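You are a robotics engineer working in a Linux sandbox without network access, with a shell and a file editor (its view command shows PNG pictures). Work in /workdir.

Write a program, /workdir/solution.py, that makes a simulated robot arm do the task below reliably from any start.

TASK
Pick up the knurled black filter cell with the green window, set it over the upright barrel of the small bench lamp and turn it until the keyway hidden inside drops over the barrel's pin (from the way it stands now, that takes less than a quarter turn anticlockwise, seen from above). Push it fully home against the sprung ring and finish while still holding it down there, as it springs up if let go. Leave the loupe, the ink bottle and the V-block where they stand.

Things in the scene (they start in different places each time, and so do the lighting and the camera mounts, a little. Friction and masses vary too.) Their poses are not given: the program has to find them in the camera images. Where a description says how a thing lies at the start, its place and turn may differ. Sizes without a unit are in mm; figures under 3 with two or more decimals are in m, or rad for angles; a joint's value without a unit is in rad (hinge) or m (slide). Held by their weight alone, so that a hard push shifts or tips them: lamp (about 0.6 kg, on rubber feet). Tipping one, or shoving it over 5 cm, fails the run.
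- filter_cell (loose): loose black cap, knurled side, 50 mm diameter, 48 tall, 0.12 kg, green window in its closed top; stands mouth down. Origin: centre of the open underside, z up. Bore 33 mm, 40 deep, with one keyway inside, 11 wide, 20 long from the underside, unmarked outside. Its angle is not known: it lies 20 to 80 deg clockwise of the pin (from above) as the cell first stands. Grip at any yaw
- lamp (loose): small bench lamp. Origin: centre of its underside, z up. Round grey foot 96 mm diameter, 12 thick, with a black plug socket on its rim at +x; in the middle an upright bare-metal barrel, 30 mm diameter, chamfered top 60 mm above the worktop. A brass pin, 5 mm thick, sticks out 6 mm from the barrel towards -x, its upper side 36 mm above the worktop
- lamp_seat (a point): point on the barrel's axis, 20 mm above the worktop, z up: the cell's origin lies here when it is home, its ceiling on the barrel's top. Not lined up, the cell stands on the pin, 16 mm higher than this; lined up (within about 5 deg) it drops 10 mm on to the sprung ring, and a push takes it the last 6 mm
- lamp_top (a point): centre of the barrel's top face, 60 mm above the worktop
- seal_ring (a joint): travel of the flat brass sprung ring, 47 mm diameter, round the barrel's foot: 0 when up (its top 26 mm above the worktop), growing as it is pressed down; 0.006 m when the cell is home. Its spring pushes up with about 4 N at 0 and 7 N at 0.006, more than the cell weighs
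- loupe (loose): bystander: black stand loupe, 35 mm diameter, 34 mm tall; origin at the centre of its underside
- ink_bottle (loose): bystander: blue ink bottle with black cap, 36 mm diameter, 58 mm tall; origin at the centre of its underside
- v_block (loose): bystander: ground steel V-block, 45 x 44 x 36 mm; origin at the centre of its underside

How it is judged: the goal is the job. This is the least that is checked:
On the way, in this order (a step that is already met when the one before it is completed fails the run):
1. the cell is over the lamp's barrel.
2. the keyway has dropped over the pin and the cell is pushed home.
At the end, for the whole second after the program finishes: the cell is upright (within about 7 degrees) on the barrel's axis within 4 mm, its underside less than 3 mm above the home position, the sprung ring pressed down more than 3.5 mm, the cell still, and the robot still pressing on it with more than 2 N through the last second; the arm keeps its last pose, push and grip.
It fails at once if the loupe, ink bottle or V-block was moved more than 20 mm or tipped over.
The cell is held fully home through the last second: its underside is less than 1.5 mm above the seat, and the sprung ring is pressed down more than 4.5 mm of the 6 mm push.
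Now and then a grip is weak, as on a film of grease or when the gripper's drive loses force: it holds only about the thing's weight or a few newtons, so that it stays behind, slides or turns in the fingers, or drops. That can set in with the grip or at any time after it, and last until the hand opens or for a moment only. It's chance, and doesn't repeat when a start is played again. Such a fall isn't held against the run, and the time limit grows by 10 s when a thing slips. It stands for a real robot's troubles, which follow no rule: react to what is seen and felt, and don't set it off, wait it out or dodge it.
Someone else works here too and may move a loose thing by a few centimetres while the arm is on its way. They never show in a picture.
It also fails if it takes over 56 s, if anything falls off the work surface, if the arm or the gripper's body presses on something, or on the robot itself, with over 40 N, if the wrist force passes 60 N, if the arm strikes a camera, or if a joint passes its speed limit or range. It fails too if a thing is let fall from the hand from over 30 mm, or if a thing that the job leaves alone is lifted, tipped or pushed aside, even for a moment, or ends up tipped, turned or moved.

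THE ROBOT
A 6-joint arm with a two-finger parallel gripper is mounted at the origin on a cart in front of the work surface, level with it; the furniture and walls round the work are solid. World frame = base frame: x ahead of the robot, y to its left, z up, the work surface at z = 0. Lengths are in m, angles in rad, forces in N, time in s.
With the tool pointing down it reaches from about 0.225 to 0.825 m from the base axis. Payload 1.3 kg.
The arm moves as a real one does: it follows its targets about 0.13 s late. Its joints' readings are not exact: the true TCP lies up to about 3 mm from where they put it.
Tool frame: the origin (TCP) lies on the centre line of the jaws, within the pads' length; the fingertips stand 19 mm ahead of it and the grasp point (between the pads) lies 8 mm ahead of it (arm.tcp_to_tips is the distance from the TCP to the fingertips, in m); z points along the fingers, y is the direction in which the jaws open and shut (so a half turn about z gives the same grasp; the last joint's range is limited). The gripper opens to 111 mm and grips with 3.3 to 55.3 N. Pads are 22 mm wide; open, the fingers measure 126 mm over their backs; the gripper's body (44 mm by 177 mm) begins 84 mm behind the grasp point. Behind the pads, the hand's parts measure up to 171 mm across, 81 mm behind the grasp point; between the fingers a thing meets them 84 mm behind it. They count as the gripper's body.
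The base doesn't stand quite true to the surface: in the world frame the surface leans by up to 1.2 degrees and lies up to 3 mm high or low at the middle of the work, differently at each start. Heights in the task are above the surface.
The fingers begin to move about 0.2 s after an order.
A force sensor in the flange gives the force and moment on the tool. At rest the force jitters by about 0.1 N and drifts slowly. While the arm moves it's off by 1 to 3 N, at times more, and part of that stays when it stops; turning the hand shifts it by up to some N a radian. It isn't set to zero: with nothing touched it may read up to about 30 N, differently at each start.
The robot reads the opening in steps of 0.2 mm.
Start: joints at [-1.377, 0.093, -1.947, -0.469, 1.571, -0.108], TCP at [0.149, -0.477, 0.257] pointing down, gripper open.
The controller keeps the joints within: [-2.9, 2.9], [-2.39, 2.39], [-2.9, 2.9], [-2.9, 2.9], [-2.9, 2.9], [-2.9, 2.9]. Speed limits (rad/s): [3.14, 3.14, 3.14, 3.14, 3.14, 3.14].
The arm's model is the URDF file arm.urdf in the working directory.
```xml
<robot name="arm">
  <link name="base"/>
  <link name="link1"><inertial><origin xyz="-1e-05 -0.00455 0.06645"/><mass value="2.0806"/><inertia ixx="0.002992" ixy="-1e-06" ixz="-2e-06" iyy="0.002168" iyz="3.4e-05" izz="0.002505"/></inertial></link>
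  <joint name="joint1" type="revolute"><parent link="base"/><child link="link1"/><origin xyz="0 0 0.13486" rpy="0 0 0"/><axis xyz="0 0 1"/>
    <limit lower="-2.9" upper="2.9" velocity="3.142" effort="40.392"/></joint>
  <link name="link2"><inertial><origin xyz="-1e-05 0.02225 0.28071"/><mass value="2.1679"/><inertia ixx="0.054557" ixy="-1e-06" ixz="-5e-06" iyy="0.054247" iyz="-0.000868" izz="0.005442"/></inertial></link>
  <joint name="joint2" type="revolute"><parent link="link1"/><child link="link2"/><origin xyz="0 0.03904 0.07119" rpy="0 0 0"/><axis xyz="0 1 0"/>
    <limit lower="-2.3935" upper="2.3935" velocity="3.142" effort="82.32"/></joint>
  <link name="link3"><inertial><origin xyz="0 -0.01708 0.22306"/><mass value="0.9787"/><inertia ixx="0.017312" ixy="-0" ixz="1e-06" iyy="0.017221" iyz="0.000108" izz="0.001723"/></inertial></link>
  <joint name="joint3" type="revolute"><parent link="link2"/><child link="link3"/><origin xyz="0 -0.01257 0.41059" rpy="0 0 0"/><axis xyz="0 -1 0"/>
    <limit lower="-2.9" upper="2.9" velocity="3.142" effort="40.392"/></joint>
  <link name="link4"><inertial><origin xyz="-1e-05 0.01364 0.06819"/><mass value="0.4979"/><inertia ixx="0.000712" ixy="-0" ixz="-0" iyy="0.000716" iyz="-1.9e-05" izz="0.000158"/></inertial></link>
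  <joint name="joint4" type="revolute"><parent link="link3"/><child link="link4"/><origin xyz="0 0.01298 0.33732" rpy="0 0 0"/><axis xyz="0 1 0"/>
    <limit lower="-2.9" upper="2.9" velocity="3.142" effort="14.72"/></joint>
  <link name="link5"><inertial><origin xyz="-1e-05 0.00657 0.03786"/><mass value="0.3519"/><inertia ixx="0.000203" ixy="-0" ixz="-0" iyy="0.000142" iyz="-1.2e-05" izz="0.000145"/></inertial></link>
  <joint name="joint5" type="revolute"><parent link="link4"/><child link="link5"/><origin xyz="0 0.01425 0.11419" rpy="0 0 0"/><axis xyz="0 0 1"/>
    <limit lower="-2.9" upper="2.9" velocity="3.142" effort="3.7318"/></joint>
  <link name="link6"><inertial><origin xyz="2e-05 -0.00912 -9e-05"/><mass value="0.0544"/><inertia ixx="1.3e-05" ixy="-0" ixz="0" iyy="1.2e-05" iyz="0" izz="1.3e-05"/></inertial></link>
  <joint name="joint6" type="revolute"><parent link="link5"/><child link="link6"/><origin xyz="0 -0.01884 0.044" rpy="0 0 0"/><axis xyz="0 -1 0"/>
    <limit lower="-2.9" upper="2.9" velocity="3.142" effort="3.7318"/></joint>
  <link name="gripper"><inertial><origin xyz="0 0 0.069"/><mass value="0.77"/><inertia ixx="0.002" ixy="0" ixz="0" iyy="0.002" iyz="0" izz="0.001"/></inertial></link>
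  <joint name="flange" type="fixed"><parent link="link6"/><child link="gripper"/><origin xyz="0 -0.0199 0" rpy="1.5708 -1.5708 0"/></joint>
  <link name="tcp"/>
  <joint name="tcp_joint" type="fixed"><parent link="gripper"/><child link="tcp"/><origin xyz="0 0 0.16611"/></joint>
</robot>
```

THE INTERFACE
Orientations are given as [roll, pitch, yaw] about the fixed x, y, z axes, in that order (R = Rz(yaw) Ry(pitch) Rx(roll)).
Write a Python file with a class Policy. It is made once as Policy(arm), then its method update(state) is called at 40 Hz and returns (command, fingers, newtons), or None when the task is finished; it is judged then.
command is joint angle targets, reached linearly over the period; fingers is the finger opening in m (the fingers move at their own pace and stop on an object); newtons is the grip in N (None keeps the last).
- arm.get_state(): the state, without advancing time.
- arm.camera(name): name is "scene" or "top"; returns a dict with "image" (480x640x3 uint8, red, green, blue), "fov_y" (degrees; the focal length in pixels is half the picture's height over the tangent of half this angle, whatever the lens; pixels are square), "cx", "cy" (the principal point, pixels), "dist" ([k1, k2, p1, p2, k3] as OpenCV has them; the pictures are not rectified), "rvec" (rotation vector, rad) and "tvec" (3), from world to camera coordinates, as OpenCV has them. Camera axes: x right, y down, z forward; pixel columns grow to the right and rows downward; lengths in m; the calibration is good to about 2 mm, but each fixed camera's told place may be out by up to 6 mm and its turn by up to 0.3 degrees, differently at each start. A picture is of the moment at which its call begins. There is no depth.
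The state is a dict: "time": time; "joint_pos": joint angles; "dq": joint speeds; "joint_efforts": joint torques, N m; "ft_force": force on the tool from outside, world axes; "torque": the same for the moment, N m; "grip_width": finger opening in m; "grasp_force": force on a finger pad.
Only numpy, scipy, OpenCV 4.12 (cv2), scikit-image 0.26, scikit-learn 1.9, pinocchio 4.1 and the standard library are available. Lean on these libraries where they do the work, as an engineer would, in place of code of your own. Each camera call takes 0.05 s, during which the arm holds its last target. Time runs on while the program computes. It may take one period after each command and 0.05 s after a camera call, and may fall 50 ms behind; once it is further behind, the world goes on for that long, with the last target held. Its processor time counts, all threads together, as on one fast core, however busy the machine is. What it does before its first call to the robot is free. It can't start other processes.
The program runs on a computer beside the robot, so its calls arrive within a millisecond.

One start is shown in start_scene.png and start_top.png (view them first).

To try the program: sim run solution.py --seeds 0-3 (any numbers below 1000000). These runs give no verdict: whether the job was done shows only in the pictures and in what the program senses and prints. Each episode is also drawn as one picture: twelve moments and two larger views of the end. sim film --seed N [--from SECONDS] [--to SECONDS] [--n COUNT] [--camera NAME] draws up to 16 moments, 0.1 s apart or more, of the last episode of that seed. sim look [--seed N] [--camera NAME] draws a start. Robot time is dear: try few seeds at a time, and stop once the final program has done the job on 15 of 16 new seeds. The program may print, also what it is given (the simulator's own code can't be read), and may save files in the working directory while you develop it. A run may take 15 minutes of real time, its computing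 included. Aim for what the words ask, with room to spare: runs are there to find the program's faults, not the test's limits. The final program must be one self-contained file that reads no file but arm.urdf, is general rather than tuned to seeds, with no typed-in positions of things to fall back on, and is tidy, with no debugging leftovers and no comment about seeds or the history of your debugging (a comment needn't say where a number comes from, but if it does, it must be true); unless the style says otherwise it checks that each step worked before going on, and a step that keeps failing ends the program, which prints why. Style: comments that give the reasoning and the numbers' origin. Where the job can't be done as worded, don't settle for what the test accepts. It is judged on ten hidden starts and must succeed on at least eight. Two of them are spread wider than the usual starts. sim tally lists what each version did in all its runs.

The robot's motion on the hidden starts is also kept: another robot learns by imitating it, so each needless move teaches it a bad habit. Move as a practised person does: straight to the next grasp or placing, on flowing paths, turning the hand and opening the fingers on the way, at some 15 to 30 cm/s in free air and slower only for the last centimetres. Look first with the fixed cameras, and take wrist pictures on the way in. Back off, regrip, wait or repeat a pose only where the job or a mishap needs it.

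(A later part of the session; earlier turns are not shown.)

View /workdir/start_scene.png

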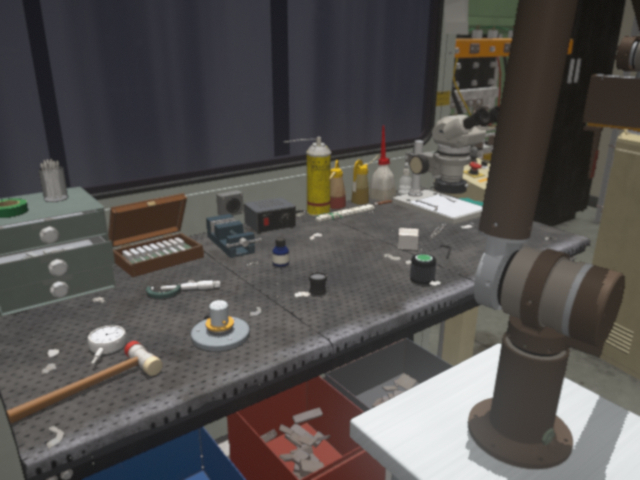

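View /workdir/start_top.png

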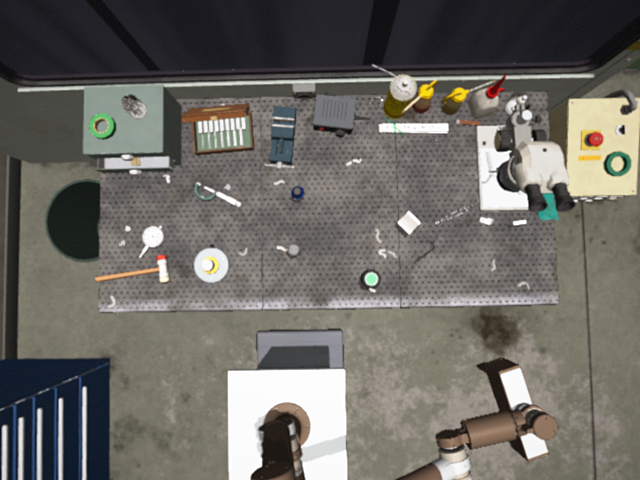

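```bash
cd /workdir; cat > solution.py <<'E'
"""Fit the filter cell on the lamp's barrel, find the keyway and hold the cell home.

The bore clears the barrel by 1.5 mm, while the cameras' told poses are out by up to
a centimetre at the bench. So every sighting (cell, lamp, the hand's own back, the cell
in the hand) goes into one Kalman filter that also estimates the errors of the cameras,
the joints and the bench. The rest is done by feel, and the cell's height on the lamp
says which step has been reached: on the barrel's top, on the pin, or home.

Units are m, rad, N and s. A pose is (x, y, z, yaw) of the TCP, pointing down.
"""
from collections import deque

import cv2
import numpy as np
import pinocchio as pin
from scipy.linalg import block_diag, null_space
from scipy.ndimage import gaussian_filter1d

cv2.setNumThreads(1)  # all threads' processor time counts, so more would gain nothing

PERIOD = 0.025
LAG = 0.13
UP = np.array([0.0, 0.0, 1.0])

# Sizes from the task.
CELL_R, CELL_H = 0.025, 0.048
FOOT_R, FOOT_H = 0.048, 0.012
SEAT_H = 0.020
ON_BARREL, ON_PIN, ON_RING = 0.040, 0.016, 0.006  # the cell's mouth above the seat
BYSTANDER_R, BYSTANDER_H = 0.018, 0.034           # loupe; the ink bottle is as wide
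PAD_HALF, FINGER_THICK = 0.011, 0.008

# Sizes measured in the pictures.
GREEN_R, RIM_R = 0.014, 0.018                     # the window and its bright rim
BACK_H, BACK_HALF = 0.166, (0.0215, 0.084)        # the hand's white back, above the TCP

# The part of the bench that is searched: its centre and half its size.
BENCH, BENCH_HALF = np.array([0.52, 0.0, 0.0]), (0.24, 0.44)
GRID = 0.004                                      # a plan's pixel, about 1.5 of the top camera's

# Grip. With the TCP 9 mm under the cell's top the pads lie just above its centre of
# mass, so it hangs straight, and the tips clear the lamp's foot by 8 mm.
GRIP_DEPTH = 0.009
OPEN, AJAR = 0.072, 0.060
GRIP_FORCE = 45.0
HOVER = 0.060          # above the grip: the tips then pass 20 mm over the tallest thing
CARRY = 0.057          # mouth above the seat: 17 mm over the barrel, 19 over the bottle

# Feel. While the arm moves the force is off by up to 3 N, and the ring takes 7 N.
TOUCH_FORCE = 6.0
TURN_FORCE = 6.5
HOME_FORCE = 12.0
HOLD_FORCE = 16.0
# The hand is about 10 N/mm stiff (measured). With the arm's lag, a loop gain of 4/s
# is well damped, which makes 0.4 mm/s per N.
GIVE = 0.0004
LEVER = 0.20           # force sensor to the cell's bore
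TURN_RATE = np.radians(32)
TURN_STROKE = np.radians(100)  # the keyway is at most 80 degrees away


class Failure(Exception):
    """A step keeps failing, so the program ends."""


class Dropped(Exception):
    """The cell has left the fingers."""


def turned(yaw):
    return pin.rpy.rpyToMatrix(0.0, 0.0, yaw)


# ---------------------------------------------------------------------------- seeing

class View:
    """One picture with its told calibration, and the joint angles at that moment."""

    def __init__(self, name, shot, joints):
        self.name, self.rgb, self.joints = name, shot["image"], joints
        f = self.rgb.shape[0] / 2 / np.tan(np.radians(shot["fov_y"]) / 2)
        self.K = np.array([[f, 0, shot["cx"]], [0, f, shot["cy"]], [0, 0, 1]])
        self.dist, self.rvec, self.tvec = (np.asarray(shot[k], float) for k in ("dist", "rvec", "tvec"))
        self.R = cv2.Rodrigues(self.rvec)[0]
        self.eye = -self.R.T @ self.tvec

    def project(self, points):
        uv = cv2.projectPoints(points.reshape(-1, 3), self.rvec, self.tvec, self.K, self.dist)[0]
        return uv.reshape(points.shape[:-1] + (2,))

    def on_plane(self, uv, z):
        ray = self.R.T @ [*cv2.undistortPoints(uv.reshape(1, 1, 2), self.K, self.dist)[0, 0], 1.0]
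        return self.eye + ray * (z - self.eye[2]) / ray[2]

    def azimuth(self, point):
        return np.arctan2(point[1] - self.eye[1], point[0] - self.eye[0])


class Plan:
    """A picture redrawn on a plane, so that a level disc is round and of known size."""

    def __init__(self, view, centre, half, slope=(0.0, 0.0)):
        n = np.round(np.broadcast_to(half, 2) / GRID).astype(int)
        self.axes = GRID * np.array([[1, 0, slope[0]], [0, 1, slope[1]]])
        self.corner = centre - n @ self.axes
        to_camera = np.column_stack([view.R @ self.axes[1], view.R @ self.axes[0],
                                     view.R @ self.corner + view.tvec])
        maps = cv2.initUndistortRectifyMap(view.K, view.dist, np.linalg.inv(to_camera), np.eye(3),
                                           (2 * n[1] + 1, 2 * n[0] + 1), cv2.CV_32FC1)
        self.r, self.g, self.b = cv2.split(cv2.remap(view.rgb, *maps, cv2.INTER_LINEAR).astype(np.float32))
        self.grey = (self.r + self.g + self.b) / 3

    def points(self, mask):
        return self.corner + np.argwhere(mask) @ self.axes

    def peak(self, score):
        return self.points(score == score.max())[0], score.max()


def ring_mean(image, inner, outer):
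    n = int(outer / GRID)
    radius = np.hypot(*np.mgrid[-n:n + 1, -n:n + 1]) * GRID
    kernel = ((radius >= inner) & (radius <= outer)).astype(np.float32)
    return cv2.filter2D(image, -1, kernel / kernel.sum())


def fit_outline(view, centre, offsets, normals, colour, reach):
    """Shift a level outline onto the edges at which `colour` falls off outwards.

    Returns the centre, moved within its plane, and the share of the outline that fits.
    """
    points = centre + offsets
    uv = view.project(points)
    along = view.project(points + 1e-4 * np.cross(UP, normals)) - uv
    out = along[:, ::-1] * [-1, 1] / np.linalg.norm(along, axis=1, keepdims=True)
    step = 0.25
    span = np.arange(-1.5 * reach - 2, 1.5 * reach + 2 + step, step)
    samples = (uv[:, None] + span[:, None] * out[:, None]).astype(np.float32)
    profile = cv2.remap(view.rgb, samples, None, cv2.INTER_CUBIC) @ np.asarray(colour, float)
    fall = -gaussian_filter1d(profile, 0.5 / step, axis=1, order=1, mode="nearest") / step
    rows = np.arange(len(uv))

    # First the whole outline votes on a shift, so that stray edges cannot lead it away.
    shifts = np.mgrid[-reach:reach + 0.1:0.5, -reach:reach + 0.1:0.5].reshape(2, -1).T
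    index = np.round((shifts @ out.T - span[0]) / step).astype(int)
    guess = shifts[np.sqrt(fall.clip(0))[rows, index].sum(axis=1).argmax()]

    # Then each point's edge is placed between the samples by a parabola.
    near = np.abs(span - (out @ guess)[:, None]) <= 1.5
    k = np.where(near, fall, -np.inf).argmax(axis=1).clip(1, len(span) - 2)
    a, b, c = fall[rows, k - 1], fall[rows, k], fall[rows, k + 1]
    edge = span[k] + step * np.clip((a - c) / (2 * np.minimum(a - 2 * b + c, -1e-6)), -0.5, 0.5)
    clear = (b > 2.5) & (b >= a) & (b >= c)

    # Robust fit of the shift, and of a swelling, as blur and glare fatten bright things.
    design = np.column_stack([out, np.ones(len(out))])
    fit = np.r_[guess, 0.0]
    for scale in (1.5, 1.0, 0.7, 0.5, 0.5):
        weight = clear / (1 + ((edge - design @ fit) / scale) ** 2) ** 2
        fit = np.linalg.solve(design.T * weight @ design + np.diag([0.01, 0.01, 2.0]),
                              design.T @ (weight * edge))
    share = np.mean(clear & (np.abs(edge - design @ fit) < 0.6))
    return view.on_plane(view.project(centre) + fit[:2], centre[2]), share


SPOKES = np.array([turned(a)[:, 0] for a in np.linspace(0, 2 * np.pi, 60, endpoint=False)])
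GREY, GREENNESS, BLUE = (1 / 3, 1 / 3, 1 / 3), (-0.5, 1.0, -0.5), (0.0, 0.0, 1.0)


def find_window(view, around, half, hidden=None):
    """The centre of the cell's window in the level plane through `around`, or None.

    `hidden` tells which points lie behind a finger.
    """
    plan = Plan(view, around, half)
    green = plan.g - np.maximum(plan.r, plan.b)
    # A green disc with a dark ring round it; the bench's other greens lack one or other.
    centre, score = plan.peak(np.minimum(
        ring_mean(green, 0, 0.010) - ring_mean(green.clip(0), 0.020, 0.026),
        ring_mean(plan.grey, 0, 0.014) - ring_mean(plan.grey, 0.020, 0.024)))
    if score < 12:
        return None
    # From above, glare pales the green and the rim is the sharper edge. From the side
    # the rim can merge with bright things behind it, which the green does not.
    radius, colour = (RIM_R, GREY) if view.name == "top" else (GREEN_R, GREENNESS)
    for reach in (4, 1):
        spokes = SPOKES if hidden is None else SPOKES[~hidden(centre + radius * SPOKES)]
        if len(spokes) < len(SPOKES) / 3:
            return None
        centre, share = fit_outline(view, centre, radius * spokes, spokes, colour, reach)
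    return centre if share > 0.7 else None


def find_foot(view, around, half):
    """The centre of the top of the lamp's foot in the level plane through `around`, or None."""
    lift = 0.011 * UP  # from the foot up to the brass ring
    plan = Plan(view, around + lift, half)
    brass = np.minimum(plan.r, plan.g) - plan.b
    # A brass ring on a plain disc that is no darker than the bench, even in shadow.
    centre, score = plan.peak(np.minimum(
        ring_mean(brass, 0.015, 0.024) - ring_mean(np.abs(brass), 0.032, 0.044),
        20 + ring_mean(plan.grey, 0.032, 0.044) - ring_mean(plan.grey, 0.052, 0.060)))
    if score < 10:
        return None
    centre = centre - lift
    for reach in (4, 1):
        centre, share = fit_outline(view, centre, FOOT_R * SPOKES, SPOKES, GREY, reach)
    # From the side the barrel hides part of the outline.
    return centre if share > (0.8 if view.name == "top" else 0.5) else None


def find_back(view, around, yaw):
    """The centre of the hand's white back in the top picture, or None."""
    wide, long = BACK_HALF
    offsets, normals = [], []
    for side in (-1, 1):
        for y in np.linspace(0.045, 0.078, 8):  # the wrist covers the middle
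            offsets += [(side * wide, y, 0), (side * wide, -y, 0)]
            normals += [(side, 0, 0)] * 2
        for x in np.linspace(-0.015, 0.015, 10):
            offsets.append((x, side * long, 0))
            normals.append((0, side, 0))
    offsets, normals = offsets @ turned(yaw).T, normals @ turned(yaw).T
    for reach in (7, 1):  # blue tells white best from the brown of the arm
        around, share = fit_outline(view, around, offsets, normals, BLUE, reach)
    return around if share > 0.42 else None  # the forearm may cover one half


def find_obstacles(top, scene, survey, cell, lamp):
    """Ground positions covered by things that a finger must not come down on."""
    def plan(view, height):
        centre, slope = survey.bench_plane(height)
        return Plan(view, survey.apparent(view, centre), BENCH_HALF, slope)

    above, side, low = plan(top, BYSTANDER_H), plan(scene, BYSTANDER_H), plan(scene, BYSTANDER_H / 2)
    ground = above.points(np.ones(above.grey.shape, bool))[:, :2] - above.corner[:2] + BENCH[:2] - BENCH_HALF
    ground = ground.reshape(above.grey.shape + (2,))

    def within(point, radius):
        return np.linalg.norm(ground - point[:2], axis=2) < radius

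    def disc_at_peak(score):
        return within(ground[np.unravel_index(score.argmax(), score.shape)], BYSTANDER_R)

    # The V-block, like the tools on the bench, is bright; opening the mask drops the swarf.
    bright = (above.grey > min(1.5 * np.median(above.grey), 200)) & ~within(cell, CELL_R)
    bright = cv2.morphologyEx(bright.astype(np.uint8), cv2.MORPH_OPEN, np.ones((5, 5), np.uint8)) > 0
    blue = sum((p.b - np.maximum(p.r, p.g)) / (p.b + 30) for p in (above, side))
    ink = disc_at_peak(ring_mean(blue, 0, 0.018) - ring_mean(np.abs(blue), 0.024, 0.032))
    # The loupe is dark from the side but, unlike a shadow, not from above.
    dark = ring_mean(low.grey, 0.024, 0.036) - ring_mean(low.grey.clip(0, np.median(low.grey)), 0, 0.012)
    dark = np.minimum(dark, np.median(low.grey) - ring_mean(low.grey, 0, 0.012))
    light = ring_mean(above.grey, 0, 0.012) - ring_mean(above.grey, 0.020, 0.028)
    known = within(cell, CELL_R + 0.012) | within(lamp, FOOT_R + 0.012) | ink
    loupe = disc_at_peak(np.where(known, -np.inf, np.minimum(dark, 10 + 2 * light)))
    return ground[bright | ink | loupe]


class Survey:
    """Kalman filter over the errors of cameras, joints and bench, and the things' places.

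    The errors are small, so every point of interest is linear in the unknowns x and is
    passed around as (A, b), standing for A @ x + b.
    """

    def __init__(self, robot):
        self.robot, self.x, self.P, self.slot = robot, np.zeros(0), np.zeros((0, 0)), {}
        # The spreads are about half of the bounds that the task gives.
        for camera in ("top", "scene"):
            self.add(camera, np.zeros(6), [0.003] * 3 + [0.0025] * 3)  # shift, turn
        self.add("bench", np.zeros(3), [0.002, 0.011, 0.011])          # height, slopes
        self.add("joints", np.zeros(6), [0.002] * 6)

    def add(self, name, value, spread):
        """Start an unknown afresh. What its forerunner taught about the others is kept."""
        self.slot[name] = slice(len(self.x), len(self.x) + len(value))
        self.x = np.r_[self.x, value]
        self.P = block_diag(self.P, np.diag(np.square(spread)))

    def __getitem__(self, name):
        return self.x[self.slot[name]]

    def value(self, point):
        return point[0] @ self.x + point[1]

    def on_bench(self, name, height):
        """The point `height` above a thing's place, square to the leaning bench."""
        A = np.zeros((3, len(self.x)))
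        A[:2, self.slot[name]] = np.eye(2)
        A[:, self.slot["bench"]] = [[0, -height, 0], [0, 0, -height], [1, *(self[name] - BENCH[:2])]]
        return A, height * UP

    def bench_plane(self, height):
        return BENCH + (self["bench"][0] + height) * UP, self["bench"][1:]

    def on_hand(self, joints, height=0.0, held=False):
        """The true point `height` above the TCP, or above the window of the held cell."""
        pose, jacobian = self.robot.pose(joints), self.robot.jacobian(joints)
        A = np.zeros((3, len(self.x)))
        A[:, self.slot["joints"]] = jacobian[:3] - pin.skew(height * UP) @ jacobian[3:]
        if held:
            A[:, self.slot["held"]] = turned(pose[3])
        return A, pose[:3] + height * UP

    def apparent(self, view, point):
        """Where a true point seems to be, going by the camera's told calibration."""
        error = self[view.name]
        return point - error[:3] - np.cross(error[3:], point - view.eye)

    def sight(self, view, seen, point, noise):
        """`point` lies on the line of sight through the apparent point `seen`."""
        A, b = point[0].copy(), point[1]
        ray = seen - view.eye
        A[:, self.slot[view.name]] = np.hstack([-np.eye(3), pin.skew(ray)])
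        across = null_space(ray[None]).T
        self.update(across @ A, across @ (view.eye - b), noise)

    def tie(self, first, second, directions, noise):
        """Two points coincide along the given directions."""
        self.update(directions @ (first[0] - second[0]), directions @ (second[1] - first[1]), noise)

    def update(self, H, measured, noise):
        gain = np.linalg.solve(H @ self.P @ H.T + noise ** 2 * np.eye(len(H)), H @ self.P).T
        self.x = self.x + gain @ (measured - H @ self.x)
        self.P = self.P - gain @ H @ self.P


# ---------------------------------------------------------------------------- moving

class Robot:
    """Kinematics with the tool pointing down."""

    def __init__(self):
        self.model = pin.buildModelFromUrdf("arm.urdf")
        self.data = self.model.createData()
        self.tcp = self.model.getFrameId("tcp")

    def frame(self, joints):
        pin.framesForwardKinematics(self.model, self.data, joints)
        return self.data.oMf[self.tcp]

    def pose(self, joints):
        frame = self.frame(joints)
        return np.r_[frame.translation, np.arctan2(frame.rotation[1, 0], frame.rotation[0, 0])]

    def jacobian(self, joints):
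        return pin.computeFrameJacobian(self.model, self.data, joints, self.tcp, pin.LOCAL_WORLD_ALIGNED)

    def solve(self, pose, joints):
        """Newton steps from the last command, which is never far off."""
        rotation = pin.rpy.rpyToMatrix(np.pi, 0.0, pose[3])
        for _ in range(3):
            frame = self.frame(joints)
            error = np.r_[pose[:3] - frame.translation, pin.log3(rotation @ frame.rotation.T)]
            joints = joints + np.linalg.solve(self.jacobian(joints), error)
        return joints.clip(self.model.lowerPositionLimit + 0.05, self.model.upperPositionLimit - 0.05)


class Path:
    """The commanded pose, as a sum of smooth strokes.

    Overlapping strokes round the corners, and a correction is just one more stroke, so
    the arm need not stop for either.
    """

    def __init__(self, pose):
        self.base, self.strokes = pose.copy(), []

    @property
    def goal(self):
        return self.base + sum(change for change, *_ in self.strokes)

    def at(self, time):
        def ramped(t, ramp):  # distance covered as the speed rises to 1 along a half cosine
            rising = min(max(t, 0.0), ramp)
            return rising / 2 - ramp / (2 * np.pi) * np.sin(np.pi * rising / ramp) + max(t - ramp, 0.0)

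        return self.base + sum(
            change * (ramped(time - start, ramp) - ramped(time - start - run, ramp)) / run
            for change, start, run, ramp in self.strokes)

    def go(self, goal, start, speed=0.28, acceleration=0.65):
        """Add a stroke that ends at `goal`; returns the time at which it does."""
        change = goal - self.goal
        length = max(np.linalg.norm(change[:3]), 0.15 * abs(change[3]))  # 0.15 m for a radian
        ramp = np.clip(np.sqrt(length / acceleration), 0.15, max(speed / acceleration, 0.15))
        run = max(length / speed, ramp)
        self.strokes.append((change, start, run, ramp))
        return start + run + ramp

    def brake(self, time, ramp=0.2):
        """Drop all strokes and come to rest smoothly."""
        velocity = (self.at(time + PERIOD) - self.at(time)) / PERIOD
        # The second half of a stroke that is at full speed now.
        self.base = self.at(time) - velocity * ramp / 2
        self.strokes = [(velocity * ramp, time - ramp, ramp, ramp)]

    def hold(self, pose):
        self.base, self.strokes = pose.copy(), []


# ---------------------------------------------------------------------------- the job

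class Policy:
    """The job is a generator that yields once in each control period."""

    def __init__(self, arm):
        self.arm, self.robot = arm, Robot()
        self.survey = Survey(self.robot)
        self.fingers, self.holding = OPEN, False
        self.lead = 0.0
        self.wrenches, self.tare = deque(maxlen=6), np.zeros(6)
        self.sightings = {}  # per thing and camera: the pixel at which it was last placed
        self.path = self.command = self.state = self.pose = self.obstacles = self.side = None
        self.job = self.run()

    def update(self, state):
        self.sense(state)
        self.wrenches.append(np.r_[state["ft_force"], state["torque"]])
        if self.path is None:
            self.path, self.command = Path(self.pose), np.array(state["joint_pos"])
        try:
            next(self.job)
        except StopIteration:
            return None
        except Failure as failure:
            print("Giving up:", failure)
            return None
        self.command = self.robot.solve(self.path.at(self.now + PERIOD + self.lead), self.command)
        return self.command, self.fingers, GRIP_FORCE

    def run(self):
        self.first_look()
        on_lamp = False
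        for _ in range(4):
            try:
                if on_lamp:
                    yield from self.regrip()
                else:
                    yield from self.pick()
                    yield from self.carry()
                yield from self.seat()
                print("The cell is home and is held down with %.0f N." % self.push)
                return
            except Dropped:
                print("The cell has slipped from the fingers; fetching it again.")
                on_lamp = yield from self.find_dropped_cell()
        raise Failure("the cell keeps slipping from the fingers")

    # ------------------------------------------------------------------------ senses

    def sense(self, state):
        self.state, self.pose = state, self.robot.pose(state["joint_pos"])

    @property
    def now(self):
        return self.state["time"]

    @property
    def wrench(self):
        return (self.wrenches[-1] + self.wrenches[-2]) / 2 - self.tare

    @property
    def push(self):
        return self.wrench[2]

    @property
    def weak(self):
        return self.state["grasp_force"] < GRIP_FORCE / 2

    def zero_force(self):
        self.tare = np.median(self.wrenches, axis=0)

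    def tick(self):
        yield
        if self.holding and self.state["grip_width"] < 2 * CELL_R - 0.006:
            raise Dropped

    def until(self, time):
        while self.now < time:
            yield from self.tick()

    def picture(self, name):
        joints = self.arm.get_state()["joint_pos"]
        return View(name, self.arm.camera(name), joints)

    def look(self, name):
        """A picture on the move. The target stands still for two periods meanwhile, so it
        is sent one period ahead first, and the arm's lag smooths over the rest."""
        self.lead = PERIOD
        yield
        self.lead = 0.0
        view = self.picture(name)
        self.sense(self.arm.get_state())
        return view

    THINGS = {"cell": (find_window, CELL_H), "lamp": (find_foot, FOOT_H)}

    def place(self, name, height=0.0):
        return self.survey.value(self.survey.on_bench(name, height))

    def first_look(self):
        top, self.side = self.picture("top"), self.picture("scene")
        self.sight_hand(top)
        for name, (find, height) in self.THINGS.items():
            for view in (top, self.side):
                seen = find(view, BENCH + height * UP, BENCH_HALF)
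                if seen is not None:
                    self.survey.add(name, seen[:2], [0.05, 0.05])
                    self.sightings[name] = {}
                    self.record(name, view, seen)
                    break
            else:
                raise Failure("the %s is not to be seen" % name)
            if view is top:
                seen = find(self.side, self.survey.apparent(self.side, self.place(name, height)), 0.07)
                if seen is not None:
                    self.record(name, self.side, seen)
        self.obstacles = find_obstacles(top, self.side, self.survey, self.place("cell"), self.place("lamp"))
        self.sense(self.arm.get_state())

    def record(self, name, view, seen):
        self.sightings[name][view.name] = view.project(seen)
        self.survey.sight(view, seen, self.survey.on_bench(name, self.THINGS[name][1]), 0.0007)

    def track(self, name, view, half=0.12):
        """Look for a thing round its last place; tells whether it was seen."""
        find, height = self.THINGS[name]
        expected = self.survey.apparent(view, self.place(name, height))
        seen = find(view, expected, half)
        if seen is None:
            return False
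        before = self.sightings[name].get(view.name)
        if before is None:
            moved = np.linalg.norm(seen - expected) > 0.010
        else:  # shadows shift an outline by less than this
            moved = np.linalg.norm(view.project(seen) - before) > 1.5
        if moved:
            self.survey.add(name, self.survey[name] + (seen - expected)[:2], [0.05, 0.05])
            self.sightings[name] = {}
        if moved or before is None:  # the same sighting again would only repeat its error
            self.record(name, view, seen)
        return True

    def sight_hand(self, view):
        back = self.survey.on_hand(view.joints, BACK_H)
        seen = find_back(view, self.survey.apparent(view, self.survey.value(back)),
                         self.robot.pose(view.joints)[3])
        if seen is not None:
            self.survey.sight(view, seen, back, 0.001)

    def window_in_hand(self, view):
        """Where the window is seen between the fingers, and how far above where it should be."""
        tcp = self.survey.apparent(view, self.survey.value(self.survey.on_hand(view.joints)))
        axes = turned(self.robot.pose(view.joints)[3])

        def hidden(points):
            # Follow each line of sight to the inner and outer face of the nearer finger.
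            start, ray = (points - tcp) @ axes, (view.eye - points) @ axes
            faces = self.state["grip_width"] / 2 + np.array([[0.0], [FINGER_THICK]])
            x = start[:, 0] + ray[:, 0] * (faces - np.sign(ray[:, 1]) * start[:, 1]) / (np.abs(ray[:, 1]) + 1e-9)
            return (x.min(axis=0) < PAD_HALF + 0.003) & (x.max(axis=0) > -PAD_HALF - 0.003)

        expected = self.survey.apparent(view, self.survey.value(self.survey.on_hand(view.joints, held=True)))
        seen = find_window(view, expected, 0.08, hidden)
        if seen is None:
            return None, 0.0
        ray = seen - view.eye
        return seen, -ray[2] * (seen - expected)[:2] @ ray[:2] / (ray[:2] @ ray[:2])

    def sight_held(self, view):
        """Measure the cell in the hand; returns how far it has slid up in the fingers."""
        seen, slid = self.window_in_hand(view)
        if seen is None:
            return 0.0
        if abs(slid) > 0.0025:
            self.survey.add("held", self.survey["held"] + slid * UP, [0.001, 0.0004, 0.01])
        self.survey.sight(view, seen, self.survey.on_hand(view.joints, held=True), 0.0008)
        return slid

    def hand_error(self, pose):
        """True TCP minus the joints' reading of it, at a pose."""
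        joints = self.robot.solve(pose, self.command)
        return self.robot.jacobian(joints)[:3] @ self.survey["joints"]

    def height(self):
        """The held cell's mouth above the seat."""
        window = self.survey.value(self.survey.on_hand(self.state["joint_pos"], held=True))
        return window[2] - CELL_H - self.place("lamp", SEAT_H)[2]

    # ------------------------------------------------------------------------ picking up

    def grasp_yaw(self):
        """A yaw that keeps the fingers clear of other things and the window in view.

        At yaw = the camera's azimuth it looks straight between the fingers. Starting 30
        degrees short of that keeps the window in view for most of the turn.
        """
        cell = self.place("cell")
        yaws = self.side.azimuth(cell) + np.radians(np.arange(-60, 61, 5))
        cost = np.abs(yaws - self.side.azimuth(self.place("lamp")) + np.radians(30))
        offsets = self.obstacles - cell[:2]
        for i, yaw in enumerate(yaws):
            local = np.abs(offsets @ turned(yaw)[:2, :2])
            gap = np.hypot(*(local - [PAD_HALF, OPEN / 2 + FINGER_THICK]).clip(0).T).min()
            cost[i] += 200 * max(0.014 - gap, 0.0)  # 5 mm short of a safe gap costs a radian
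        return yaws[cost.argmin()]

    def grasp_pose(self, yaw, above=0.0):
        pose = np.r_[self.place("cell", CELL_H - GRIP_DEPTH) + above * UP, yaw]
        pose[:3] -= self.hand_error(pose)
        return pose

    def pick(self):
        for _ in range(6):
            if (yield from self.reach()) and (yield from self.close()):
                break
            yield from self.rise()
        else:
            raise Failure("the cell could not be gripped")
        # The pads centre the cell between them, but leave it where it stood along their
        # width and in height.
        self.survey.add("held", GRIP_DEPTH * UP, [0.01, 0.0004, 0.01])
        self.survey.tie(self.survey.on_hand(self.state["joint_pos"], held=True),
                        self.survey.on_bench("cell", CELL_H), turned(self.pose[3]).T[[0, 2]], 0.0006)

    def reach(self):
        """Swoop down round the cell, watching it. False if it is not where the fingers went."""
        yaw = self.grasp_yaw()
        arrival = self.path.go(self.grasp_pose(yaw, HOVER), self.now)
        looks = [(name, arrival - early) for name, early in (("top", 1.0), ("scene", 0.4))
                 if arrival - early > self.now + 0.2] or [("scene", self.now)]
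        for name, time in looks:
            yield from self.until(time)
            planned = self.place("cell")
            self.track("cell", (yield from self.look(name)))
            if np.linalg.norm(self.place("cell") - planned) > 0.005:
                yaw = self.grasp_yaw()
                arrival = max(arrival, self.path.go(self.grasp_pose(yaw, HOVER), self.now))
        yield from self.until(arrival - 0.25)
        self.zero_force()
        end = self.path.go(self.grasp_pose(yaw), self.now, speed=0.11, acceleration=0.35)

        # A last look before the tips pass the cell's top, and one at the hand itself.
        yield from self.until(arrival - 0.05)
        planned = self.place("cell")
        self.track("cell", (yield from self.look("scene")))
        if np.linalg.norm(self.place("cell") - planned) > 0.006:
            return False
        yield from self.until(arrival + 0.15)
        self.sight_hand((yield from self.look("top")))
        end = max(end, self.path.go(self.grasp_pose(yaw), self.now))
        while self.now < end - 0.1:
            yield
            if self.push > 2 * TOUCH_FORCE:
                self.path.hold(self.pose)
                return False
        self.track("cell", (yield from self.look("scene")))
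        return np.linalg.norm(self.place("cell") - planned) < 0.010

    def rise(self):
        """Open and get the fingers above everything."""
        self.fingers, self.holding = OPEN, False
        self.path.brake(self.now, 0.1)
        goal = self.path.goal
        goal[2] = max(goal[2], self.grasp_pose(goal[3], HOVER)[2])
        if self.pose[2] < goal[2] - 0.015:
            yield from self.until(self.path.go(goal, self.now) - 0.1)
            self.track("cell", (yield from self.look("scene")))

    def close(self):
        """Close on the cell; tells whether it is gripped. A feeble grip is taken again."""
        for _ in range(3):
            self.fingers, start, widths = 0.0, self.now, deque(maxlen=4)
            while self.now < start + 1.5:
                yield
                widths.append(self.state["grip_width"])
                if self.now > start + 0.35 and np.ptp(widths) < 0.0005 and self.state["grasp_force"] > 0:
                    break
            if abs(widths[-1] - 2 * CELL_R) > 0.004:
                return False
            if not self.weak:
                break
            print("The grip is feeble; taking it again.")
            yield from self.release()
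        self.holding = True
        return True

    def release(self):
        self.fingers, self.holding = AJAR, False
        deadline = self.now + 1.0
        while self.state["grip_width"] < AJAR - 0.003 and self.now < deadline:
            yield

    # ------------------------------------------------------------------------ carrying

    def lamp_pose(self, height, yaw):
        """The pose that has the cell on the barrel's axis, its mouth `height` above the seat."""
        window = self.place("lamp", SEAT_H + ON_BARREL) + (height - ON_BARREL + CELL_H) * UP
        pose = np.r_[window - turned(yaw) @ self.survey["held"], yaw]
        pose[:3] -= self.hand_error(pose)
        return pose

    def carry(self):
        """Lift, and arc over to the lamp. The yaw is kept, and with it the keyway's angle."""
        pickup = self.path.goal
        yaw = pickup[3]
        rise = self.place("cell", SEAT_H + CARRY)[2] - self.place("cell")[2]
        start = self.now
        lifted = self.path.go(pickup + [0, 0, rise, 0], start)
        yield from self.until(start + 0.5 * (lifted - start))
        if self.sight_held((yield from self.look("scene"))) < -0.006:
            # It is staying behind: give it back to the bench before the fingers lose it.
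            self.path.brake(self.now, 0.1)
            yield from self.until(self.path.go(pickup - [0, 0, min(self.survey["held"][2] - GRIP_DEPTH, 0), 0],
                                               self.now) + LAG)
            raise Dropped
        arrival = self.path.go(self.lamp_pose(CARRY, yaw), self.now)
        # While the hand does not yet cover the lamp from above.
        yield from self.until(arrival - 0.85)
        self.track("lamp", (yield from self.look("top")))
        arrival = max(arrival, self.path.go(self.lamp_pose(CARRY, yaw), self.now))
        yield from self.until(arrival - 0.1)
        yield from self.line_up()

    def line_up(self, offset=np.zeros(4)):
        """Hovering over the barrel, compare hand, cell and lamp, and correct the aim."""
        for _ in range(4):
            view = yield from self.look("scene")
            if not self.track("lamp", view):
                print("The lamp is hard to make out; going by where it was last seen.")
            self.sight_held(view)
            yield from self.tick()
            self.sight_hand((yield from self.look("top")))
            goal = self.lamp_pose(CARRY, self.path.goal[3]) + offset
            if np.linalg.norm((goal - self.path.goal)[:2]) < 0.008:
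                self.path.go(np.r_[goal[:2], self.path.goal[2:]], self.now)
                return
            yield from self.until(self.path.go(goal, self.now) - 0.05)
        raise Failure("the lamp does not stay in one place")

    def find_dropped_cell(self):
        """Let go and find the cell again; tells whether it stands on the lamp."""
        self.fingers, self.holding = OPEN, False
        self.path.brake(self.now)
        yield from self.until(self.now + 0.4)
        before = None
        for _ in range(12):  # until two pictures agree that it has come to rest
            view = yield from self.look("scene")
            seen = find_window(view, self.survey.apparent(view, BENCH + CELL_H * UP), BENCH_HALF)
            if seen is not None and before is not None and np.linalg.norm(seen - before) < 0.002:
                break
            before = seen
            yield from self.until(self.now + 0.15)
        else:
            raise Failure("the dropped cell is not to be seen standing upright")
        # On the lamp, the line of sight meets the barrel's axis at the window's height there.
        axis = self.survey.apparent(view, self.place("lamp", SEAT_H + CELL_H))
        ray = seen - view.eye
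        gap = view.eye + ray * ((axis - view.eye)[:2] @ ray[:2]) / (ray[:2] @ ray[:2]) - axis
        if np.linalg.norm(gap[:2]) < 0.008 and 0 < gap[2] < ON_PIN + 0.008:
            window = self.place("lamp", SEAT_H + CELL_H + gap[2])
            tcp = self.survey.value(self.survey.on_hand(self.state["joint_pos"]))
            self.survey.add("held", (window - tcp) @ turned(self.pose[3]), [0.001, 0.001, 0.002])
            return True
        self.survey.add("cell", seen[:2], [0.05, 0.05])
        self.sightings["cell"] = {}
        self.record("cell", view, seen)
        if np.linalg.norm((self.place("cell") - self.pose[:3])[:2]) > 0.008:
            yield from self.rise()
        return False

    # ------------------------------------------------------------------------ seating

    def feel(self, sink, turn=0.0):
        """One period of sinking and of turning about the cell's axis, giving way sideways."""
        # The side force is read from the moment, which over this lever is far less noisy.
        side = np.array([-self.wrench[4], self.wrench[3]]) / LEVER
        size = np.linalg.norm(side)
        give = 2 * GIVE * side * np.clip(size - 1.0, 0, 6) / max(size, 1.0)
        swing = -turn * np.cross(UP, turned(self.path.goal[3]) @ self.survey["held"])[:2]
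        self.path.base += PERIOD * np.r_[give + swing, -sink, turn]
        yield from self.tick()

    def bear(self, force):
        """The sinking speed that keeps up a push; quicker once the support is plainly gone."""
        lack = force - self.push
        return np.clip(GIVE * (lack + 4 * max(lack - 3.0, 0.0)), -0.010, 0.010)

    def seat(self):
        """Press, see how high the cell has stopped, and do what that height calls for."""
        self.zero_force()
        first_yaw = self.path.goal[3]
        misses = strokes = regrips = 0
        for _ in range(20):
            firm = yield from self.press()
            if firm and self.height() < ON_RING:
                yield from self.settle()
            slid = self.sight_held((yield from self.look("scene")))
            height = self.height()
            if height > ON_PIN + 0.008:
                misses += 1
                if misses > 4:
                    raise Failure("the cell does not go over the barrel")
                yield from self.aim_again(misses, regrip=not firm or slid > 0.006)
            elif firm and not self.weak and height < ON_RING - 0.002 and self.push > HOME_FORCE:
                return
            elif not firm or self.weak or slid > 0.006 or height < ON_PIN - 0.005:
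                regrips += 1
                if regrips > 4:
                    raise Failure("the cell cannot be pushed home")
                print("The cell slides or sticks %.0f mm above home; regripping." % (1000 * height))
                yield from self.regrip()
            elif not (yield from self.turn(first_yaw + TURN_STROKE)):
                strokes += 1
                if strokes > 4:
                    raise Failure("no keyway was found in a whole turn")
                print("No keyway yet; taking a fresh grip to turn further.")
                yield from self.regrip(first_yaw)
        raise Failure("the cell does not go home")

    def press(self):
        """Sink until something firm stops the cell (True), or the hand goes on without it."""
        speed, check = 0.0, ON_PIN - 0.006
        while True:
            height = self.height()
            # Below the pin, only the barrel's top resists more than the sprung ring.
            if self.push > (TOUCH_FORCE if height > ON_PIN - 0.004 else HOME_FORCE):
                break
            if height < -0.005 or (self.weak and height < ON_PIN):
                self.path.hold(self.path.at(self.now))
                return False
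            if height < check:  # has the cell come down past the pin, or only the hand?
                check = -np.inf
                if self.sight_held((yield from self.look("scene"))) > 0.004:
                    return False
            # Slow where a stop is to be expected, as the arm runs on for its lag.
            wanted = np.interp(height, [0.003, 0.008, 0.012, 0.020, 0.028, 0.044, 0.052],
                               [0.008, 0.018, 0.010, 0.010, 0.028, 0.025, 0.045])
            speed = min(wanted, speed + 0.2 * PERIOD)
            yield from self.feel(speed)
        # Take back the part of the command that the arm has not yet followed.
        self.path.hold(self.path.at(self.now) + [0, 0, speed * LAG * 0.7, 0])
        return True

    def settle(self):
        """Bring the push to the holding force and see that it stays there."""
        deadline, steady = self.now + 2.0, 0
        while steady < 10 and self.now < deadline and self.height() > -0.005:
            steady = steady + 1 if abs(self.push - HOLD_FORCE) < 2.5 else 0
            yield from self.feel(np.clip(GIVE * (HOLD_FORCE - self.push), -0.004, 0.004))

    def turn(self, last_yaw):
        """Turn anticlockwise, bearing on the pin, until the cell sinks (True)."""
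        rate, levels = 0.0, deque(maxlen=20)
        found = False
        while not found and self.path.goal[3] < last_yaw:
            rate = min(TURN_RATE, rate + TURN_RATE * PERIOD / 0.25)
            yield from self.feel(self.bear(TURN_FORCE), rate)
            levels.append(self.pose[2])
            # The round pin lets the cell start sinking some 15 degrees before the keyway's
            # middle. Noticing this and stopping takes about that much more turn.
            found = max(levels) - levels[-1] > 0.001 or self.weak
        for share in np.linspace(1, 0, 6):
            yield from self.feel(self.bear(TURN_FORCE), share * rate)
        return found

    def aim_again(self, misses, regrip):
        """The mouth has landed on the barrel's edge: lift off and aim anew."""
        print("The cell has landed on the barrel's top; aiming again.")
        goal = self.path.goal
        goal[2] = self.lamp_pose(CARRY, goal[3])[2]
        yield from self.until(self.path.go(goal, self.now))
        # The aim is least sure along the side camera's line of sight, so try either way.
        along = turned(self.side.azimuth(goal))[:, 0]
        yield from self.line_up(np.r_[along * (0.0, 0.004, -0.004, 0.008)[misses - 1], 0.0])
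        self.zero_force()

    def regrip(self, yaw=None):
        """Leave the cell standing on the lamp and take a fresh grip at the proper depth."""
        yield from self.release()
        self.sight_held((yield from self.look("scene")))
        goal = self.path.goal
        goal[:3] = self.pose[:3] + turned(goal[3]) @ self.survey["held"] - GRIP_DEPTH * UP
        goal[3] = goal[3] if yaw is None else yaw
        yield from self.until(self.path.go(goal, self.now))
        self.zero_force()
        if not (yield from self.close()):
            raise Dropped
        self.survey.add("held", GRIP_DEPTH * UP, [0.001, 0.0004, 0.003])
        self.sight_held((yield from self.look("scene")))
E
cat > dev/t3.py <<'E'
import sys;sys.path.insert(0,'.')
import solution as S,pickle,numpy as np,cv2,time,glob
from solution import *
q0=np.array([-1.377, 0.093, -1.947, -0.469, 1.571, -0.108])
class Arm:
    def __init__(s,d):s.d=d
    def camera(s,n):return s.d[n][0]
    def get_state(s):return dict(joint_pos=q0,time=0)
fo=S.fit_outline
def f2(*a):
    r=fo(*a)
    if a[-1]==1:print('%s%.2f'%(a[0].name[0],r[1]),end=' ')
    return r
S.fit_outline=f2
ims=[];E=[]
for fn in sorted(glob.glob('data/*.pkl')):
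    d=pickle.load(open(fn,'rb'));p=Policy(Arm(d));t=time.time();p.first_look();t=time.time()-t
    top=p.picture('top');b=p.pose[:3]+BACK_H*UP;e=find_back(top,b,p.pose[3])-b;E.append(e)
    y=p.grasp_yaw()
    print(fn,'%.0fms'%(t*1e3),(e*1e3).round(1),(p.place('cell')*1e3).round(1),(p.place('lamp')*1e3).round(1),np.degrees(p.survey['bench'][1:]).round(1),round(np.degrees(y-p.side.azimuth(p.place('cell')))))
    im=cv2.resize(top.rgb[...,::-1],None,fx=2,fy=2)
    P=lambda X:(top.project(np.array([p.survey.apparent(top,x) for x in X]))*2+.5).round().astype(int)
    for u in P(np.c_[p.obstacles,p.obstacles[:,0]*0+.034]):cv2.circle(im,tuple(u),0,(0,0,255),-1)
    for s in(-1,1):
        u=P([p.place('cell',.03)+turned(y)@[k*.011,s*.04,0] for k in(-1,1)]);cv2.line(im,tuple(u[0]),tuple(u[1]),(0,255,255),3)
    ims.append(im[300:620,330:950])
print(np.mean(E,0),np.std(E,0))
cv2.imwrite('pics/z.png',np.vstack([np.hstack(ims[k:k+3]) for k in range(0,12,3)]))
L,pics=pickle.load(open('logs/e1.pkl','rb'))
for h in(.155,.166,.175):
  print(h)
  for tag,p,d in pics:
    v=View('top',d['top'],None);b=p[:3]+h*UP;e=find_back(v,b,p[3]);print(tag,None if e is None else ((e-b)*1e3).round(1))
E
python3 dev/t3.py
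```

View /workdir/pics/z.png

```text
t0.92 t1.00 s0.93 t1.00 s0.88 t0.92 data/s000.pkl 327ms [4.9 5.6 0. ] [ 4.971e+02 -5.100e+00  1.000e-01] [ 4.720e+02  1.101e+02 -4.000e-01] [ 0.  -0.2] -25
t0.81 t1.00 s1.00 t1.00 s0.85 t0.81 data/s001.pkl 260ms [-3.4  8.2  0. ] [555.  224.4   1.1] [512.2 -73.1  -1.1] [0.1 0.4] -45
t0.94 t0.97 s1.00 t0.98 s0.67 t0.94 data/s002.pkl 266ms [-0.5 -1.7  0. ] [487.5 127.3   1.4] [ 397.9 -143.6   -3.5] [0.4 0.9] -45
t0.94 t1.00 s1.00 t0.95 s0.87 t0.94 data/s003.pkl 276ms [4.8 5.  0. ] [ 611.  -149.2   -1.8] [516.7 120.2  -1. ] [-0.1  0.1] -20
t0.71 t1.00 s1.00 t1.00 s0.87 t0.71 data/s004.pkl 261ms [-5.4  6.1  0. ] [ 507.7 -181.5    2.9] [500.3  97.1  -1.5] [ 0.  -0.9] -20
t0.90 t1.00 s0.98 t1.00 s0.82 t0.90 data/s005.pkl 259ms [-0.2  4.7  0. ] [411.3 245.2   4.9] [ 465.8 -195.7   -3.1] [-0.2  1. ] -50
t0.73 t1.00 s1.00 t0.98 s0.75 t0.73 data/s006.pkl 253ms [8.9 3.3 0. ] [507.8 207.    4.8] [ 406.7 -157.    -4.6] [0.4 1.4] -50
t0.94 t1.00 s1.00 t1.00 s0.92 t0.94 data/s007.pkl 316ms [-0.1  0.2  0. ] [ 552.3 -246.9    0.7] [418.6 132.4   1.1] [-0.1  0. ] -45
t0.81 t1.00 s1.00 t1.00 s0.83 t0.81 data/s008.pkl 280ms [-1.9  1.3  0. ] [ 506.2 -205.5    2.6] [476.4 242.3  -1.6] [ 0.  -0.5] -10
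t0.75 t1.00 s1.00 t1.00 s0.87 t0.75 data/s009.pkl 266ms [-0.3  3.3  0. ] [ 4.596e+02 -2.578e+02 -1.000e-01] [498.2 176.    0.8] [-0.   0.1] -10
t0.87 t1.00 s1.00 t1.00 s0.77 t0.87 data/s010.pkl 219ms [-6.5  0.5  0. ] [ 491.4 -182.4    1.8] [414.3  64.   -3.3] [ 0.5 -1. ] -20
t0.71 t1.00 s1.00 t1.00 s0.83 t0.71 data/s011.pkl 256ms [5.5 7.1 0. ] [634.3  40.5  -0.7] [ 545.1 -127.7   -1.7] [0.  0.3] -45
[4.94042994e-04 3.62136309e-03 1.85037171e-17] [4.48251046e-03 2.90431740e-03 6.13698868e-17]
0.155
t0.77  [-8.4 -2.5 -0. ]
t0.96 hover [-5.8  0.4  0. ]
t0.90 open [-5.9  0.9  0. ]
t0.87 close [-6.5 -0.7 -0. ]
t0.92 up [-5.5  0.2  0. ]
t0.73 over [-3.7  1.1  0. ]
t0.73 touch [-4.4  1.6 -0. ]
t0.83 end [-5.2  0.3  0. ]
0.166
t0.87  [-4.8  1.9  0. ]
t0.98 hover [-6.4  1.4 -0. ]
t0.98 open [-6.6  1.9 -0. ]
t0.96 close [-7.1  0.2  0. ]
t0.96 up [-6.1  1.1 -0. ]
t0.79 over [-3.8 -1.  -0. ]
t0.90 touch [-4.6 -0.4  0. ]
t0.69 end [-5.9 -1.6  0. ]
0.175
t0.92  [-1.9  5.5  0. ]
t0.79 hover [-6.8  2.1  0. ]
t0.88 open [-7.1  2.6 -0. ]
t0.85 close [-7.7  1.  -0. ]
t0.79 up [-6.5  1.8 -0. ]
t0.77 over [-4.3 -2.6  0. ]
t0.79 touch [-4.8 -2.   0. ]
t0.63 end [-6.3 -3.1 -0. ]
```

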